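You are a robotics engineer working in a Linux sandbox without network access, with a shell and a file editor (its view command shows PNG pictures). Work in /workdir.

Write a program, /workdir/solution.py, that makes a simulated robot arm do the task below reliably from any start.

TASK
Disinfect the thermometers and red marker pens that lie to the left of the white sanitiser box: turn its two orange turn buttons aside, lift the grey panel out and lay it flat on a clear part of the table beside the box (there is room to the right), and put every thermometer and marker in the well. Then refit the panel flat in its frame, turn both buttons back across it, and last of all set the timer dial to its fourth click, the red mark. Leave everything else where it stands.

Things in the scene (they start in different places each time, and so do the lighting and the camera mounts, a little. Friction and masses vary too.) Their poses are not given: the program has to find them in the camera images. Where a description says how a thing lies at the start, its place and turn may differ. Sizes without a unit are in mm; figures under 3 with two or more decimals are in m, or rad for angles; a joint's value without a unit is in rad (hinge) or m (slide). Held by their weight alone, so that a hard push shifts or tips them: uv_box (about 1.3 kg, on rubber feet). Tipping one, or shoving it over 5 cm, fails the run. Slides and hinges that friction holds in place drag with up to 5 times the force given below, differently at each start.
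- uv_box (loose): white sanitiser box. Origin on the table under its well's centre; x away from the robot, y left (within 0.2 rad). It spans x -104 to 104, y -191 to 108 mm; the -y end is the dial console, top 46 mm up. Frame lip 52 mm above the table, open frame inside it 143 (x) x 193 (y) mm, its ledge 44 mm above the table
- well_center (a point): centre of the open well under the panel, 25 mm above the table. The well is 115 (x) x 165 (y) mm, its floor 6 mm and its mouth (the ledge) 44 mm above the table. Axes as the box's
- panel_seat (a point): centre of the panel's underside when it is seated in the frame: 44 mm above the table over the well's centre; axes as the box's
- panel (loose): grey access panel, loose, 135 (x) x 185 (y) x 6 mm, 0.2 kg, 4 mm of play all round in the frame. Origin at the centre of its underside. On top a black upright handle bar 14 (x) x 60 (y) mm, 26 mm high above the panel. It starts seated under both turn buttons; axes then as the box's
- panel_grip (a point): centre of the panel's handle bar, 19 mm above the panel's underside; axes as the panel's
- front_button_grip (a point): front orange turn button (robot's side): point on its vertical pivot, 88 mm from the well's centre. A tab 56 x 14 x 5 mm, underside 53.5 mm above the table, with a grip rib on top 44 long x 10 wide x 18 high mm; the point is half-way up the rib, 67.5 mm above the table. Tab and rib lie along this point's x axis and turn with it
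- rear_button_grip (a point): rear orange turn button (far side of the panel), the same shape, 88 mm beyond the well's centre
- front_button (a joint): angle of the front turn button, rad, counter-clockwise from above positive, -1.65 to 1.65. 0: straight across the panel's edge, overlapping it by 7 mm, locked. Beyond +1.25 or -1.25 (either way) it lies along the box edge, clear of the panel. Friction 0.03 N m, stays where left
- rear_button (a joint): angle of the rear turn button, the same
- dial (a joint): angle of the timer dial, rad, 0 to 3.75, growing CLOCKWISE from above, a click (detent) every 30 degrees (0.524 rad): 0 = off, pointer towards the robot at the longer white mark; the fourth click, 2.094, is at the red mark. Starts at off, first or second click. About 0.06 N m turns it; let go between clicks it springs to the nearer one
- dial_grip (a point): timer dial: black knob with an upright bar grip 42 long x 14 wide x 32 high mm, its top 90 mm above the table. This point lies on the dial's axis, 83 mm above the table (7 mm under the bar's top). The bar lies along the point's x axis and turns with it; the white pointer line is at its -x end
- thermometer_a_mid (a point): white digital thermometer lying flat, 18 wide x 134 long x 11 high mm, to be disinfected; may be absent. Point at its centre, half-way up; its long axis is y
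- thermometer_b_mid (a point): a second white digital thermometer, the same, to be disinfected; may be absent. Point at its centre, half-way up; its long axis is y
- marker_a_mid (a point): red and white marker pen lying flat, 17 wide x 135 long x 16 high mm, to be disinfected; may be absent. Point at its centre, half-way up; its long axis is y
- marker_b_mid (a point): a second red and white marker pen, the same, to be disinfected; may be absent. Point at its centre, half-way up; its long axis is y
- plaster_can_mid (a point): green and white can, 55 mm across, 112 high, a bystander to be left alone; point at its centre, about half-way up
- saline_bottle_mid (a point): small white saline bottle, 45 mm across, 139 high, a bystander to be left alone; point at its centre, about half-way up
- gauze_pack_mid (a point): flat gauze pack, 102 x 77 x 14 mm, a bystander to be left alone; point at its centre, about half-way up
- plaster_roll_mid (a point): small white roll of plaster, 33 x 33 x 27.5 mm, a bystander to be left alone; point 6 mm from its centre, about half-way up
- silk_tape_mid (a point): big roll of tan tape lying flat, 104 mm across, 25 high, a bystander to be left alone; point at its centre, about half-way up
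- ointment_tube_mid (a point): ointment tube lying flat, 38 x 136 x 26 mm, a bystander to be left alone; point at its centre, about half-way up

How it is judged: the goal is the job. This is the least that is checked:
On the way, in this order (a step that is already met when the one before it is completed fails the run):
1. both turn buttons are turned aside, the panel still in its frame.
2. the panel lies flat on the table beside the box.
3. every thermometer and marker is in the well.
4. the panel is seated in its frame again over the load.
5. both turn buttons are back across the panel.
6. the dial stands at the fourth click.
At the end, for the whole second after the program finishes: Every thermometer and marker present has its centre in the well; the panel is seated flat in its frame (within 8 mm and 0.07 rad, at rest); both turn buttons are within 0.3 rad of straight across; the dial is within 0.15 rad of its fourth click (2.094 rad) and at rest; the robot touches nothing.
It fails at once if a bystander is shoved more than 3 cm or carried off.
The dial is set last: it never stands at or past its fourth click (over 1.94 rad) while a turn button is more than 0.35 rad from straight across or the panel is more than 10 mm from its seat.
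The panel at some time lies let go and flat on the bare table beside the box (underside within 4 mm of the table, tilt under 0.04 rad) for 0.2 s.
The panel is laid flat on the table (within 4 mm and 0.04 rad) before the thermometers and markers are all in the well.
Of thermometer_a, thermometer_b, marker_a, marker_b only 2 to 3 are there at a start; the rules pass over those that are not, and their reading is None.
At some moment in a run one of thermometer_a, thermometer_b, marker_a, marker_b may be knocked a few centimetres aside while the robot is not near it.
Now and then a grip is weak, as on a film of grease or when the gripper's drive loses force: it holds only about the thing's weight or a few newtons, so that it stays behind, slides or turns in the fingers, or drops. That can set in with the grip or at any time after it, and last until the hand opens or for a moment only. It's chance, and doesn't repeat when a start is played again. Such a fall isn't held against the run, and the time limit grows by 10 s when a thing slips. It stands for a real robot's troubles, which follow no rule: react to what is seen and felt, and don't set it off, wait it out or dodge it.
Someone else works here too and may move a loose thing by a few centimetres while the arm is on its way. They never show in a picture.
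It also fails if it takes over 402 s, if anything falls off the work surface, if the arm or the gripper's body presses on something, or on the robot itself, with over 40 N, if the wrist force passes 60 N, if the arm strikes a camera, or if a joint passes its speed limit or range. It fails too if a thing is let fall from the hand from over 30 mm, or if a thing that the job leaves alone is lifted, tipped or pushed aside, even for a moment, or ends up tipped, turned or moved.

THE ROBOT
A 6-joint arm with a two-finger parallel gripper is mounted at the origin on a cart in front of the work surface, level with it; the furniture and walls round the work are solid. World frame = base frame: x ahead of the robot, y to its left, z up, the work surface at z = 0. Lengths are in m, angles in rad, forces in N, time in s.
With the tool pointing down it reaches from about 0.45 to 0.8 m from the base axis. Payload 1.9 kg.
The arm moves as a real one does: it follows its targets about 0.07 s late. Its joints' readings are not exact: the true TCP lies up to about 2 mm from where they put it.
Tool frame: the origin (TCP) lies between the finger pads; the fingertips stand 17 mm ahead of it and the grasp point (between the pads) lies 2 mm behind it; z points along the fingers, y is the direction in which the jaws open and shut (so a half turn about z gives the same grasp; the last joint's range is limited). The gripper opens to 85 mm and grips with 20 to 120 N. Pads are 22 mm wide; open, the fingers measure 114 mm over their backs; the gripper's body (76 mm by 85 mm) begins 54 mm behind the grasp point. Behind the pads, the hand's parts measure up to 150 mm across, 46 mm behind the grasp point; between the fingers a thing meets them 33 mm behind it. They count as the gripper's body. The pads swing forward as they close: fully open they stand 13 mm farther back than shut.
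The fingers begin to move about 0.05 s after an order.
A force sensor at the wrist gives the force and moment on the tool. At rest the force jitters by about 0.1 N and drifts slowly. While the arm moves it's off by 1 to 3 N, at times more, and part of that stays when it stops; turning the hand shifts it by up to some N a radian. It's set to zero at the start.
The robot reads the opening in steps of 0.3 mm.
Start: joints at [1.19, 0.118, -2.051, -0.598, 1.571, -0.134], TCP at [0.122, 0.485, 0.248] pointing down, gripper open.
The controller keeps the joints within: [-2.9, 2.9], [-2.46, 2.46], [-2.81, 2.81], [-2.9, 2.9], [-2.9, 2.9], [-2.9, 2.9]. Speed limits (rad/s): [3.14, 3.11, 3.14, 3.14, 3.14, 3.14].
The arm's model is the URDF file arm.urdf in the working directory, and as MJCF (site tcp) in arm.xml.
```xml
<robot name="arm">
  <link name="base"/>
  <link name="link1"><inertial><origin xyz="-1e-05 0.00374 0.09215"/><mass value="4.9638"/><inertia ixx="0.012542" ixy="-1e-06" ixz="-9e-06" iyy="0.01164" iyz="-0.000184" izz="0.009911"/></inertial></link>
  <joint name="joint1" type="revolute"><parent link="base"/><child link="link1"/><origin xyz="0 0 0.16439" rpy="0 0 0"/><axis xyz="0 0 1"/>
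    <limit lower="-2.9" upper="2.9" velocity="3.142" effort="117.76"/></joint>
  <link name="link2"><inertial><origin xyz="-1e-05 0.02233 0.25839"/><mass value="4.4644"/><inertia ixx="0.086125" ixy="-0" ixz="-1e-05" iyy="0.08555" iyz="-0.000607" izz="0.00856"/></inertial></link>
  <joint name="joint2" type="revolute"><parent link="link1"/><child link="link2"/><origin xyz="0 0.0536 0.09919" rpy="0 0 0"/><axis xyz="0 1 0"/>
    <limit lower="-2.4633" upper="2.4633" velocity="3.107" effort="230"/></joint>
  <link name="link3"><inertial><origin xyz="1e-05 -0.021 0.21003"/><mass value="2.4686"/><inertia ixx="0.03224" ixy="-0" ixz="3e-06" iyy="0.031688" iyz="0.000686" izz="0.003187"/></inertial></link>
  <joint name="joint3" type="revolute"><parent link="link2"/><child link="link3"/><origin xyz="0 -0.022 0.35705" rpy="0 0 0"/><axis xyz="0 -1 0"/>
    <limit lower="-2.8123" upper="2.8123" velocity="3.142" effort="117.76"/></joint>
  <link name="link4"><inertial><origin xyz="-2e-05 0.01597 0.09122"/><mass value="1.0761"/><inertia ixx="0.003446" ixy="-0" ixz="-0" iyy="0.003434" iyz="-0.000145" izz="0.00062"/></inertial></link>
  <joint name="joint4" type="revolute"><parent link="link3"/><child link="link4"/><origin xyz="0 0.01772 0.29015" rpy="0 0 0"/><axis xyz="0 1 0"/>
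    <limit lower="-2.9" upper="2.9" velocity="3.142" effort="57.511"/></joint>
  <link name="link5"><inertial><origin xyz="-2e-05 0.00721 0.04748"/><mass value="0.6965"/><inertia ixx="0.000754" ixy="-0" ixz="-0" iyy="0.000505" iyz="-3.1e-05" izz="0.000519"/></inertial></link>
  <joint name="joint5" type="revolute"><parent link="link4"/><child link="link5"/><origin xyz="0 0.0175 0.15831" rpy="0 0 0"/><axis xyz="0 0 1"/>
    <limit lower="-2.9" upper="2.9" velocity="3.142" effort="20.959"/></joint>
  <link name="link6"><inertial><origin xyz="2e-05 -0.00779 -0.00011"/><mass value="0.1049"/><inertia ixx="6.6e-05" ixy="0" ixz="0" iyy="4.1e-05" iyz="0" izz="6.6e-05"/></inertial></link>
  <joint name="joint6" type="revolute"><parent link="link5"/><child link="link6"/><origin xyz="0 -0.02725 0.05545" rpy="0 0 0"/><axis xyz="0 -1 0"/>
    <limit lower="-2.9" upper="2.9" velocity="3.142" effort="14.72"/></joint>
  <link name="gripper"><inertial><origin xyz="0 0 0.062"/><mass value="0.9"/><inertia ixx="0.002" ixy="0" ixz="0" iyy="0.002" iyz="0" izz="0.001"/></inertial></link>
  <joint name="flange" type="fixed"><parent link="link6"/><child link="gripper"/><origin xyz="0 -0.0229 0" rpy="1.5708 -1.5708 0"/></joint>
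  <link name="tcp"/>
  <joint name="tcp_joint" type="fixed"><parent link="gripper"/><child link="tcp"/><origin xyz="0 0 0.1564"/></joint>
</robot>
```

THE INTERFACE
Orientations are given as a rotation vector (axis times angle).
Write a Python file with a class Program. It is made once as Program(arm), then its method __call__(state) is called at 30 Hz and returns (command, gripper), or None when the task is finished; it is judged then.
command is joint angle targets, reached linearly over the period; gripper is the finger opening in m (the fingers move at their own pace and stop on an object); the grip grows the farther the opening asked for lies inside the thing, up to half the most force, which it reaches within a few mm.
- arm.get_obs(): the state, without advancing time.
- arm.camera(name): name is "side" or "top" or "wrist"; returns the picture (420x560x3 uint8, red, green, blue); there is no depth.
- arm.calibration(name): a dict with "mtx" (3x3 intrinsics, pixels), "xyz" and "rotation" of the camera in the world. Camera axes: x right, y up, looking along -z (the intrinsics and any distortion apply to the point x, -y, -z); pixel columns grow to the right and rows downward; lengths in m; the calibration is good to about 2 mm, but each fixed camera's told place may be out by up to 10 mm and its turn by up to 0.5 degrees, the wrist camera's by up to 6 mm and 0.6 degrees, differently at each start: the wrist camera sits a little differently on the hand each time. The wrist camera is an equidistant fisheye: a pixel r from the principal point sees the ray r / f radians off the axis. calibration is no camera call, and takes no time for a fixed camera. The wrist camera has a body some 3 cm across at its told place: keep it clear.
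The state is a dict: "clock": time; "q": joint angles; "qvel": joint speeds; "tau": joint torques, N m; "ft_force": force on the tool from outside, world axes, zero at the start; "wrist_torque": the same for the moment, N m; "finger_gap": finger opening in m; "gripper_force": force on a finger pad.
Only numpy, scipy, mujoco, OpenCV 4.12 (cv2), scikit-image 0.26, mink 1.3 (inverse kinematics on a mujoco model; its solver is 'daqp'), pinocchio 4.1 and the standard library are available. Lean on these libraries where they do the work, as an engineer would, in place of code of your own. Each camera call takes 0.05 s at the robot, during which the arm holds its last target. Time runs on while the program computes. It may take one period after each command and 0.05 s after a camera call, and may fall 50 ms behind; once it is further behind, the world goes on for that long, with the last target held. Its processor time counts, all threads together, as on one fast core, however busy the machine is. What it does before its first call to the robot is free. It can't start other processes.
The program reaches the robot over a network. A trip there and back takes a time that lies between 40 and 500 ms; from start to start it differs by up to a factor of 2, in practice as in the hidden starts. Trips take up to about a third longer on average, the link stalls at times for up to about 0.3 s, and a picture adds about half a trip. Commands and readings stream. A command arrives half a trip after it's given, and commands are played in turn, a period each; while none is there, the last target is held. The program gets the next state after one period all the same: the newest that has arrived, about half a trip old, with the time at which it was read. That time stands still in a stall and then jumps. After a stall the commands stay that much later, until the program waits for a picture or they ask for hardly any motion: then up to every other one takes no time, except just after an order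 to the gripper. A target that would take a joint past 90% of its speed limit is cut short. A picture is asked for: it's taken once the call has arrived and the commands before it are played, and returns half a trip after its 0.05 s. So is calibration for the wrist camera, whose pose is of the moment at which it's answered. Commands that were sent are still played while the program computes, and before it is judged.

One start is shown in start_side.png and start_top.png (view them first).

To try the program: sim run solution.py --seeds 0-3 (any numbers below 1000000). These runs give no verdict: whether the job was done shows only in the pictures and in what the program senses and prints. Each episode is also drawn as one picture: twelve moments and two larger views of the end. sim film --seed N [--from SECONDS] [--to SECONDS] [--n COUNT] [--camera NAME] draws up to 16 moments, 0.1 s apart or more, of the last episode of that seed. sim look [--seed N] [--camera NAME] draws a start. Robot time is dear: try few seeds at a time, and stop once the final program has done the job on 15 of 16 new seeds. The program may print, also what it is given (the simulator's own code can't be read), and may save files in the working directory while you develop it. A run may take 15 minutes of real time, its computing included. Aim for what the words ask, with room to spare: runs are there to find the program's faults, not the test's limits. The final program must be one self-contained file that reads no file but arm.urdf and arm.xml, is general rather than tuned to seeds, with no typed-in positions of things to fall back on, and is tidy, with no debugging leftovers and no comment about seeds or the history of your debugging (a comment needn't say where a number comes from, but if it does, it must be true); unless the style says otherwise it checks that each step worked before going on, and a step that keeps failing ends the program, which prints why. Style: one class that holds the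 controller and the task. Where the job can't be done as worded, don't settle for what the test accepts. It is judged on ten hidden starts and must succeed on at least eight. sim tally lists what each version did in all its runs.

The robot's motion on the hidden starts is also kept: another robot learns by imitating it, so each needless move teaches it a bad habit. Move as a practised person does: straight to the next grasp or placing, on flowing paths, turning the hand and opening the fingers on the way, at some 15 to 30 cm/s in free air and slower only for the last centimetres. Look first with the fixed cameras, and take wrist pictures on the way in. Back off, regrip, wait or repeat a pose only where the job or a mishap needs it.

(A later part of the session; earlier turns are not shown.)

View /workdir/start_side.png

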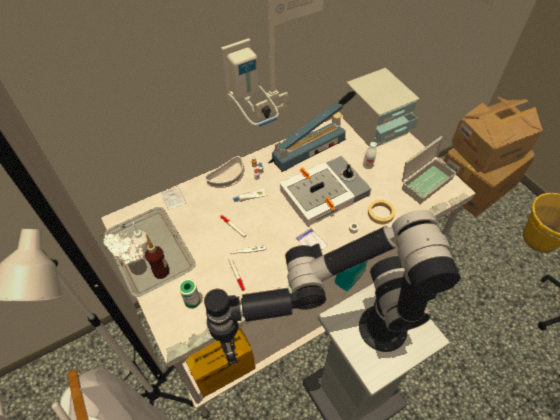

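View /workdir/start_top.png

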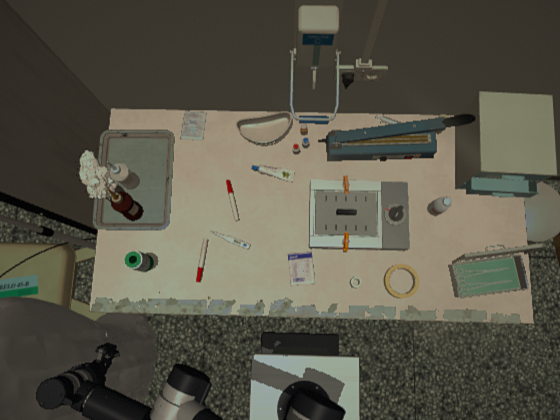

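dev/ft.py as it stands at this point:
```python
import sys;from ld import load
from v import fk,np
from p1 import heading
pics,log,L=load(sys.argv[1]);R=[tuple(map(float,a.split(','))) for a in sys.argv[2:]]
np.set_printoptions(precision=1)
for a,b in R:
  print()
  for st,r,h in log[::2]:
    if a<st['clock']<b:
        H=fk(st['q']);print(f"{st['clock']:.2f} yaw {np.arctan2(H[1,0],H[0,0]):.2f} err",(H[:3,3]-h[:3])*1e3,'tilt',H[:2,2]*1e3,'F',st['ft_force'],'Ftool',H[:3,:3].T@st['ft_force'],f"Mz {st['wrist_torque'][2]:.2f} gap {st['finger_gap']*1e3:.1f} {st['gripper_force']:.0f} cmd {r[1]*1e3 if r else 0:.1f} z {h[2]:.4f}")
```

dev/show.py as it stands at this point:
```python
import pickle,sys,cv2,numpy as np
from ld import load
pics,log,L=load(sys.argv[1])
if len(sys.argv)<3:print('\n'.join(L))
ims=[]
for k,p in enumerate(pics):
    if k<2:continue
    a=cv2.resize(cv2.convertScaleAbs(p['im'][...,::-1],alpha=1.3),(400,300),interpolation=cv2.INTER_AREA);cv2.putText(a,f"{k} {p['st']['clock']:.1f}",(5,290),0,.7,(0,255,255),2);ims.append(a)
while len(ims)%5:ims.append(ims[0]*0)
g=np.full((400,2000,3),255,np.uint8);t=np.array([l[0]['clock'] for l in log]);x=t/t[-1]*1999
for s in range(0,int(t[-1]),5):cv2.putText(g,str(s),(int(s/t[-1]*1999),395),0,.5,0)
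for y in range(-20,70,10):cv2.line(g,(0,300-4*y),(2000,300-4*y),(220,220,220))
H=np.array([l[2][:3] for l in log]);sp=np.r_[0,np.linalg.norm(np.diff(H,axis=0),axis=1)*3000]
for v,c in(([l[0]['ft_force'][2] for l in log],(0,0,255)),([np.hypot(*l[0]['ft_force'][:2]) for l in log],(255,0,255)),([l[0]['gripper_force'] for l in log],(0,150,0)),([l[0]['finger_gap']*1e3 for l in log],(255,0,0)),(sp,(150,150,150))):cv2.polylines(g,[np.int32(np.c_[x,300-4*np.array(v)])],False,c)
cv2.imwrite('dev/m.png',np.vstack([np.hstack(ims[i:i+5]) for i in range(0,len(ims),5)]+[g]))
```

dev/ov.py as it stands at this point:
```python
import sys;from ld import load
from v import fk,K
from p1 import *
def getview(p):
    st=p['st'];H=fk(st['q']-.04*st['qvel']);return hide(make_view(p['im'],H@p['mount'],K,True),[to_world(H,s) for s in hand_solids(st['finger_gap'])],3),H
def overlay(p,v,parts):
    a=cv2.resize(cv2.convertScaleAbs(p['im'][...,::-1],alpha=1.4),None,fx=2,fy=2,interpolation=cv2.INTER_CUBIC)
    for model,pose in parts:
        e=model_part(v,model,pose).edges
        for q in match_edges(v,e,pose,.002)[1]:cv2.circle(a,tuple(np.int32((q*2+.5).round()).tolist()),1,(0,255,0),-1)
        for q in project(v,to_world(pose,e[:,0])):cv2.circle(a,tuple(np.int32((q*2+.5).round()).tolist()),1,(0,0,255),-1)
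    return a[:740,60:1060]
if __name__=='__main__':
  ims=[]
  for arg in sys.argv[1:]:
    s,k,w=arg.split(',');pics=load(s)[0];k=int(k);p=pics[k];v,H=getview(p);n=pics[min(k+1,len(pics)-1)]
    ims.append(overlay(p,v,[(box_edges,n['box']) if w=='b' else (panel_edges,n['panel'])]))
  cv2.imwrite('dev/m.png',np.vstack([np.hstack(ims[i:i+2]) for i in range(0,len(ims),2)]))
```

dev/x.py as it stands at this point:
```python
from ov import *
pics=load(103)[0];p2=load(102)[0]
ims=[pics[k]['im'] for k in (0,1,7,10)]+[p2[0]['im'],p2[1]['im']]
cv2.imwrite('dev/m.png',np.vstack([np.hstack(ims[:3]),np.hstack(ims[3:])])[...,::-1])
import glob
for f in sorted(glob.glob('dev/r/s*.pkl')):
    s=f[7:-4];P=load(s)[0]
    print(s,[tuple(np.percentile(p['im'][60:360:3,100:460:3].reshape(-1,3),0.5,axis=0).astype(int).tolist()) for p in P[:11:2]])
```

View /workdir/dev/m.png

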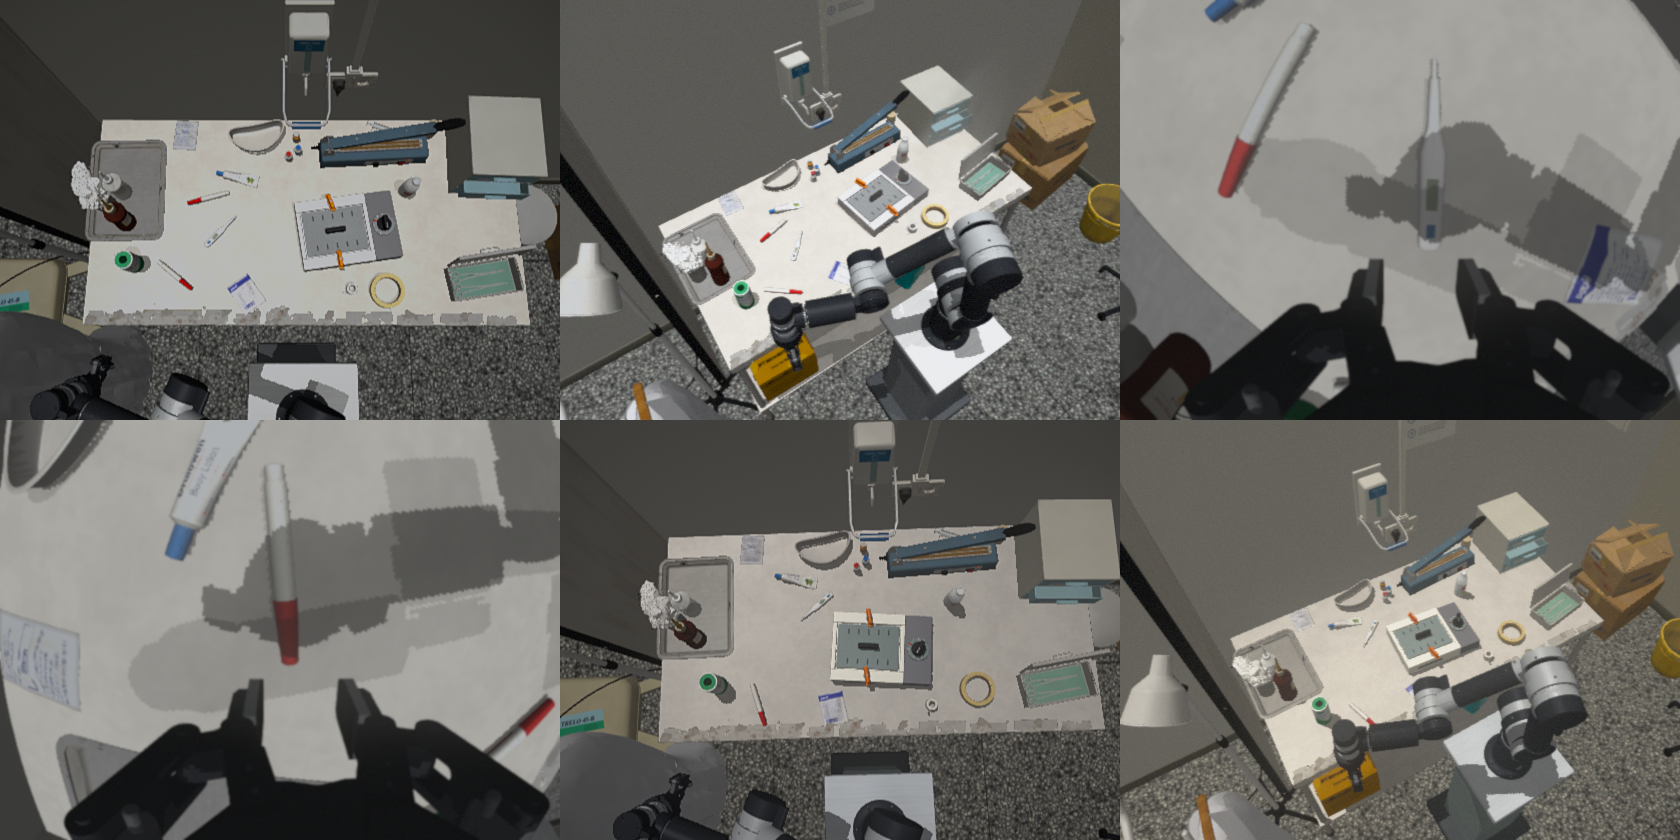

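```bash
cd /workdir && python3 dev/ft.py 103 18.6,20.5; python3 dev/show.py 103 | head -70; cat > dev/x.py <<'E'
from ov import *
pics=load(103)[0]
for k in (7,10,11,12,18):
    v,H=getview(pics[k]);print(k,H[:3,3],v.pose[:3,3])
    for b in blobs(colour_mask(v,'red'),80):print('   ',len(b),b.mean(0),bar_shape(on_plane(v,b,.008)),in_full_sight(v,b))
    print(find_markers(v,0))
v,H=getview(pics[7]);r,g,b=cv2.split(np.log(v.rgb));print((b-r)[222:240,304:318].round(2))
E
python3 dev/x.py; sim film --seed 103 --from 17.5 --to 20.5 --n 8 --camera side
```

```text

18.62 yaw -1.42 err [  0.    5.1 103.4] tilt [ 0.3 -0.3] F [-0.8  0.3  1.3] Ftool [-0.4  0.7 -1.3] Mz -0.01 gap 12.9 61 cmd 0.0 z 0.0510
18.69 yaw -1.42 err [ 2.4  0.5 92.1] tilt [ 8.5 -8.2] F [-9.5  0.9  5.4] Ftool [-2.2  9.2 -5.5] Mz -0.68 gap 12.9 62 cmd 0.0 z 0.0510
18.72 yaw -1.42 err [ 2.5 -0.5 85.3] tilt [ 8.9 -8.7] F [-9.6  0.1  4.8] Ftool [-1.5  9.5 -4.9] Mz -0.69 gap 12.9 62 cmd 13.6 z 0.0510
19.44 yaw -1.42 err [0.4 0.8 1.9] tilt [ 0.7 -0.7] F [-0.7  0.1 -2.4] Ftool [-0.2  0.7  2.4] Mz -0.03 gap 12.9 61 cmd 13.6 z 0.0500
19.51 yaw -1.42 err [0.3 1.2 5.9] tilt [ 0.7 -0.7] F [-0.6  0.1 -2.3] Ftool [-0.2  0.6  2.3] Mz -0.01 gap 12.9 61 cmd 13.6 z 0.0460
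19.56 yaw -1.42 err [ 0.2  1.4 12.1] tilt [ 0.7 -0.7] F [-0.8  0.2 -2.3] Ftool [-0.3  0.7  2.3] Mz -0.01 gap 12.9 61 cmd 13.6 z 0.0398
19.61 yaw -1.42 err [ 0.2  1.4 17.4] tilt [ 0.7 -0.7] F [-0.7  0.1 -2.4] Ftool [-0.2  0.6  2.4] Mz -0.01 gap 12.9 61 cmd 13.6 z 0.0345
19.68 yaw -1.42 err [ 0.3  1.3 20.5] tilt [ 1.1 -1.1] F [-0.6  0.2 -2.2] Ftool [-0.3  0.6  2.2] Mz -0.01 gap 12.9 61 cmd 13.6 z 0.0315
19.73 yaw -1.42 err [ 0.3  1.3 22.3] tilt [ 1.2 -1.1] F [-0.3  0.5 -2.3] Ftool [-0.5  0.3  2.3] Mz -0.01 gap 12.9 61 cmd 13.6 z 0.0297
19.79 yaw -1.42 err [-0.   1.1 23. ] tilt [ 0.6 -0.7] F [-0.5 -0.1 -2.1] Ftool [-0.   0.5  2.1] Mz -0.02 gap 13.7 17 cmd 13.6 z 0.0285
19.92 yaw -1.42 err [-0.6  0.8 18.3] tilt [-0.4  0.3] F [-0.2 -0.4 -1.2] Ftool [0.3 0.3 1.2] Mz -0.00 gap 13.7 16 cmd 13.6 z 0.0280
19.95 yaw -1.42 err [-0.7  0.7 15.5] tilt [-0.5  0.4] F [-0.2  0.  -2.7] Ftool [-0.   0.2  2.7] Mz -0.01 gap 13.7 16 cmd 36.0 z 0.0280
20.02 yaw -1.42 err [-0.8  0.6  8.5] tilt [-1.6  1.4] F [-0.7 -0.3 -2.9] Ftool [0.2 0.7 2.9] Mz -0.02 gap 13.7 16 cmd 36.0 z 0.0280
20.09 yaw -1.42 err [-1.3  1.   1.9] tilt [-3.8  3.4] F [-0.4  0.4 -3.7] Ftool [-0.4  0.3  3.8] Mz -0.00 gap 13.7 16 cmd 36.0 z 0.0280
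20.16 yaw -1.42 err [-1.2  1.  -0.5] tilt [-3.8  3.4] F [-1.7  1.  -0.7] Ftool [-1.2  1.6  0.7] Mz 0.01 gap 13.7 17 cmd 36.0 z 0.0280
20.24 yaw -1.42 err [-0.4  0.2 -0.3] tilt [-1.1  0.9] F [-0.6 -0.3 -2.5] Ftool [0.2 0.6 2.5] Mz -0.01 gap 13.7 16 cmd 36.0 z 0.0280
20.32 yaw -1.42 err [-0.2  0.1 -0.3] tilt [-0.5  0.4] F [-0.7 -0.2 -2.8] Ftool [0.1 0.7 2.8] Mz -0.02 gap 13.7 16 cmd 36.0 z 0.0280
0.3 pic0 top hand [0.122  0.4846 0.2478 1.324 ] qerr 0.0000
0.8 pic1 side hand [0.122  0.4846 0.2478 1.324 ] qerr 0.0000
      fit ['n224 [ 0.5367 -0.0778 -0.0001  0.1479  0.    ] 0.94']
      fit ['n224 [ 0.5269 -0.0806  0.0001  0.1481  0.0001] 0.90']
      button_angle ('front', 0.001)
      button_angle ('rear', 0.222)
      find_items ['t [0.5449 0.2707 0.0055] [-0.7193  0.6947]', 'm [0.6467 0.3127 0.008 ] [-0.1711  0.9853]', 'm [0.4122 0.4048 0.008 ] [-0.6899 -0.7239]']
5.0 pic2 wrist hand [ 0.4626 -0.0889  0.16    0.1486] qerr 0.0016
      fit ['n50 [ 0.4627 -0.0887  0.1607  0.1493  0.0021] 0.98', 'n177 [ 0.5382 -0.0976  0.044   0.1367  0.    ] 0.98', 'n265 [ 0.5375 -0.0969  0.      0.1363  0.    ] 0.95']
      fit ['n265 [ 0.5374 -0.0969 -0.0001  0.1365  0.0003] 0.95']
      button_angle ('front', -0.026)
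      button_angle ('rear', None)
10.3 pic3 wrist hand [ 0.6246 -0.085   0.125   0.3581] qerr 0.0024
      fit ['n241 [ 0.5382 -0.0949  0.0001  0.1412  0.0001] 0.91']
      button_angle ('front', None)
      button_angle ('rear', 0.204)
14.7 pic4 wrist hand [ 0.5382 -0.0976  0.139  -1.4341] qerr 0.0012
      fit ['n177 [ 0.538  -0.097   0.0442  0.1374  0.    ] 0.90']
      fit ['n177 [ 0.538  -0.0971  0.0445  0.1373  0.    ] 0.90']
      fit ['n177 [ 0.5381 -0.0971  0.0445  0.1373  0.0009] 0.90']
      fit ['n263 [ 0.5375 -0.0969 -0.0004  0.1358  0.0003] 0.91']
      button_angle ('front', -1.462)
      button_angle ('rear', -1.498)
19.4 pic5 wrist hand [ 0.5524 -0.4142  0.051  -1.4229] qerr 0.0014
      fit ['n177 [ 0.5526 -0.4128  0.024   0.1481  0.0009] 0.80']
      fit ['n177 [ 0.5526 -0.4127  0.0241  0.1485  0.0036] 0.80']
20.9 pic6 wrist hand [ 0.5527 -0.4153  0.028  -1.4222] qerr 0.0007
      fit ['n177 [ 0.5521 -0.4142 -0.0002  0.1482  0.0002] 0.83']
      fit ['n177 [ 0.5521 -0.4142 -0.0004  0.1482  0.    ] 0.82']
      fit ['n177 [ 0.5519 -0.4142 -0.0005  0.1505  0.0091] 0.82']
24.9 pic7 wrist hand [ 0.5169  0.2794  0.095  -0.7679] qerr 0.0016
      find_items ['m [0.651  0.2982 0.008 ] [-0.2507  0.9681]']
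26.4 pic8 wrist hand [ 0.4953  0.3003  0.22   -0.7679] qerr 0.0010
      find_items ['t [0.546  0.2365 0.0115] [-0.7193  0.6947]', 'm [0.661  0.2665 0.014 ] [-0.2575  0.9663]', 'm [0.4108 0.3853 0.014 ] [-0.6897 -0.7241]']
      find_items ['t [0.546  0.2365 0.0115] [-0.7193  0.6947]', 'm [0.661  0.2665 0.014 ] [-0.2575  0.9663]', 'm [0.4108 0.3853 0.014 ] [-0.6897 -0.7241]']
      find_items ['t [0.5451 0.2368 0.0055] [-0.7193  0.6947]', 'm [0.6627 0.2674 0.008 ] [-0.2575  0.9663]', 'm [0.4079 0.3874 0.008 ] [-0.6897 -0.7241]']
31.0 pic9 wrist hand [ 0.5121 -0.0646  0.125  -1.4335] qerr 0.0006
      fit ['n264 [ 0.5369 -0.0963 -0.0008  0.1368  0.0003] 0.90']
      find_items []
35.2 pic10 wrist hand [ 0.6423  0.3231  0.095  -1.3989] qerr 0.0015
      find_items []
36.7 pic11 wrist hand [ 0.6371  0.3527  0.22   -1.3989] qerr 0.0020
      find_items ['m [0.4118 0.3897 0.014 ] [-0.6398 -0.7685]']
      find_items ['m [0.4118 0.3897 0.014 ] [-0.6398 -0.7685]']
39.5 pic12 wrist hand [0.3922 0.364  0.095  0.8094] qerr 0.0011
      find_items ['m [0.6406 0.3559 0.008 ] [ 0.1521 -0.9884]']
41.0 pic13 wrist hand [0.3715 0.3423 0.22   0.8094] qerr 0.0012
      find_items ['m [0.6572 0.264  0.014 ] [-0.2436  0.9699]', 'm [0.4088 0.3886 0.014 ] [-0.6235 -0.7818]']
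      find_items ['m [0.6572 0.264  0.014 ] [-0.2436  0.9699]', 'm [0.4088 0.3886 0.014 ] [-0.6235 -0.7818]']
      find_items ['m [0.6614 0.2622 0.008 ] [-0.2436  0.9699]', 'm [0.4082 0.3876 0.008 ] [-0.6235 -0.7818]']
46.5 pic14 wrist hand [ 0.5632 -0.0574  0.125  -1.4338] qerr 0.0022
      fit ['n264 [ 0.5374 -0.0963 -0.0007  0.1354  0.0001] 0.92']
      find_items ['t [ 0.5099 -0.1011  0.0115] [-0.1219  0.9925]']
49.5 pic15 wrist hand [ 0.536  -0.0864  0.165  -1.4346] qerr 0.0016
      fit ['n263 [ 0.5371 -0.0959 -0.0005  0.1367  0.0002] 0.92']
      find_items ['t [ 0.5097 -0.1008  0.0115] [-0.1219  0.9925]', 'm [ 0.564  -0.0911  0.014 ] [-0.1865  0.9825]']
      find_items ['t [ 0.5097 -0.1008  0.0115] [-0.1219  0.9925]', 'm [ 0.564  -0.0911  0.014 ] [-0.1865  0.9825]']
52.0 pic16 wrist hand [ 0.5521 -0.4142  0.095  -1.4226] qerr 0.0022
      fit ['n177 [ 0.5518 -0.4138 -0.0002  0.1488  0.0001] 0.93']
      fit ['n177 [ 0.5518 -0.4137 -0.0004  0.1487  0.    ] 0.93']
      fit ['n177 [ 0.5518 -0.4137 -0.0004  0.1484  0.0037] 0.93']
52.5 pic17 top hand [ 0.5521 -0.4142  0.095  -1.4226] qerr 0.0004
      find_items ['t [ 0.5543 -0.041   0.0115] [-0.9781 -0.2079]', 'm [0.6552 0.2628 0.014 ] [-0.1522  0.9884]', 'm [ 0.5638 -0.0978  0.014 ] [-0.1568  0.9876]']
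      find_items ['t [ 0.5564 -0.0511  0.0055] [-0.9998 -0.0175]', 'm [0.6569 0.2639 0.008 ] [-0.1522  0.9884]', 'm [ 0.5664 -0.098   0.008 ] [-0.1864  0.9825]']
56.5 pic18 wrist hand [ 0.6477  0.3232  0.22   -1.418 ] qerr 0.0021
      find_items []
      find_items []
59.1 pic19 wrist hand [ 0.5359 -0.0862  0.165  -1.4343] qerr 0.0012
      fit ['n263 [ 0.5374 -0.0961 -0.0001  0.1371  0.0001] 0.92']
      find_items ['t [ 0.51   -0.1008  0.0115] [-0.1219  0.9925]', 'm [ 0.5625 -0.0907  0.014 ] [-0.1382  0.9904]']
7 [0.5179 0.279  0.0962] [0.5805 0.2346 0.2214]
    712 [113.0421 167.2037] Bar(centre=array([0.6397, 0.3418, 0.008 ]), angle=np.float64(1.8541701109110487), length=np.float64(0.043930068506431136), width=np.float64(0.010354118414783803)) True
[Item(kind='marker', centre=array([0.651 , 0.2982, 0.008 ]), axis=array([-0.2507,  0.9681,  0.    ]), stray=False)]
10 [0.6431 0.3222 0.0956] [0.6677 0.2494 0.2207]
    350 [286.9429 191.9457] Bar(centre=array([0.6516, 0.2984, 0.008 ]), angle=np.float64(1.8861625369500603), length=np.float64(0.015668629320165002), width=np.float64(0.01115489758406274)) True
    102 [288.6765 239.402 ] Bar(centre=array([0.6442, 0.3319, 0.008 ]), angle=np.float64(3.0975462803963354), length=np.float64(0.009889817571857177), width=np.float64(0.005644958415595683)) True
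    415 [536.7446 296.3349] Bar(centre=array([0.3791, 0.3567, 0.008 ]), angle=np.float64(0.852308089262354), length=np.float64(0.04273871761866415), width=np.float64(0.020235045406068835)) True
[]
11 [0.6363 0.353  0.22  ] [0.6611 0.2803 0.3451]
    243 [283.572  144.9712] Bar(centre=array([0.6477, 0.3092, 0.008 ]), angle=np.float64(1.8212315250348943), length=np.float64(0.038602144938114834), width=np.float64(0.0068824058794178695)) True
    225 [482.6889 227.4667] Bar(centre=array([0.378 , 0.3564, 0.008 ]), angle=np.float64(0.9165093677065514), length=np.float64(0.04115812216587874), width=np.float64(0.012614942203621015)) True
[Item(kind='marker', centre=array([0.4068, 0.391 , 0.008 ]), axis=array([-0.6398, -0.7685,  0.    ]), stray=False)]
12 [0.3928 0.3638 0.0949] [0.4366 0.427  0.22  ]
    414 [548.8357  63.93  ] Bar(centre=array([0.6468, 0.3156, 0.008 ]), angle=np.float64(1.7834798731254229), length=np.float64(0.035764307612208335), width=np.float64(0.014491435462307726)) False
    475 [289.4842 260.1895] Bar(centre=array([0.3739, 0.3467, 0.008 ]), angle=np.float64(0.8449561475481666), length=np.float64(0.030309583274091573), width=np.float64(0.008958208073215242)) True
[Item(kind='marker', centre=array([0.6406, 0.3559, 0.008 ]), axis=array([ 0.1521, -0.9884,  0.    ]), stray=False)]
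18 [0.6472 0.3234 0.2209] [0.6705 0.2502 0.346 ]
    210 [287.9238 184.8952] Bar(centre=array([0.6466, 0.321 , 0.008 ]), angle=np.float64(1.8544435301294975), length=np.float64(0.02559336628291772), width=np.float64(0.009568904662973705)) True
[]
[[0.04 0.04 0.05 0.04 0.04 0.05 0.04 0.04 0.04 0.04 0.04 0.03 0.04 0.03]
 [0.04 0.04 0.05 0.05 0.05 0.05 0.05 0.04 0.04 0.05 0.05 0.04 0.04 0.03]
 [0.04 0.04 0.06 0.09 0.1  0.1  0.1  0.1  0.1  0.1  0.09 0.06 0.04 0.04]
 [0.04 0.04 0.09 0.18 0.24 0.25 0.26 0.25 0.23 0.25 0.18 0.1  0.05 0.04]
 [0.04 0.05 0.11 0.25 0.39 0.41 0.41 0.42 0.4  0.38 0.27 0.14 0.06 0.04]
 [0.04 0.05 0.13 0.27 0.41 0.45 0.45 0.45 0.44 0.42 0.28 0.14 0.06 0.04]
 [0.04 0.05 0.14 0.3  0.43 0.45 0.45 0.47 0.45 0.41 0.27 0.14 0.06 0.04]
 [0.04 0.06 0.14 0.3  0.43 0.45 0.45 0.47 0.44 0.38 0.26 0.13 0.06 0.04]
 [0.04 0.06 0.14 0.3  0.43 0.45 0.45 0.45 0.45 0.39 0.26 0.13 0.06 0.04]
 [0.04 0.05 0.16 0.32 0.42 0.45 0.45 0.45 0.44 0.38 0.25 0.11 0.05 0.04]
 [0.04 0.08 0.16 0.31 0.42 0.44 0.45 0.46 0.44 0.37 0.23 0.1  0.06 0.03]
 [0.04 0.06 0.15 0.31 0.39 0.45 0.45 0.44 0.44 0.37 0.22 0.1  0.05 0.04]
 [0.03 0.08 0.16 0.33 0.42 0.44 0.44 0.44 0.44 0.37 0.21 0.1  0.05 0.04]
 [0.04 0.08 0.17 0.34 0.42 0.42 0.44 0.45 0.42 0.36 0.2  0.09 0.04 0.03]
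 [0.04 0.08 0.17 0.33 0.4  0.42 0.43 0.41 0.39 0.32 0.2  0.09 0.04 0.04]
 [0.04 0.08 0.15 0.24 0.3  0.31 0.31 0.33 0.3  0.24 0.15 0.06 0.04 0.03]
 [0.04 0.05 0.09 0.14 0.16 0.16 0.16 0.17 0.15 0.15 0.1  0.05 0.04 0.03]
 [0.04 0.05 0.05 0.06 0.06 0.07 0.07 0.08 0.08 0.06 0.05 0.04 0.04 0.04]]
picture: /workdir/pics/part_2_103.png
```

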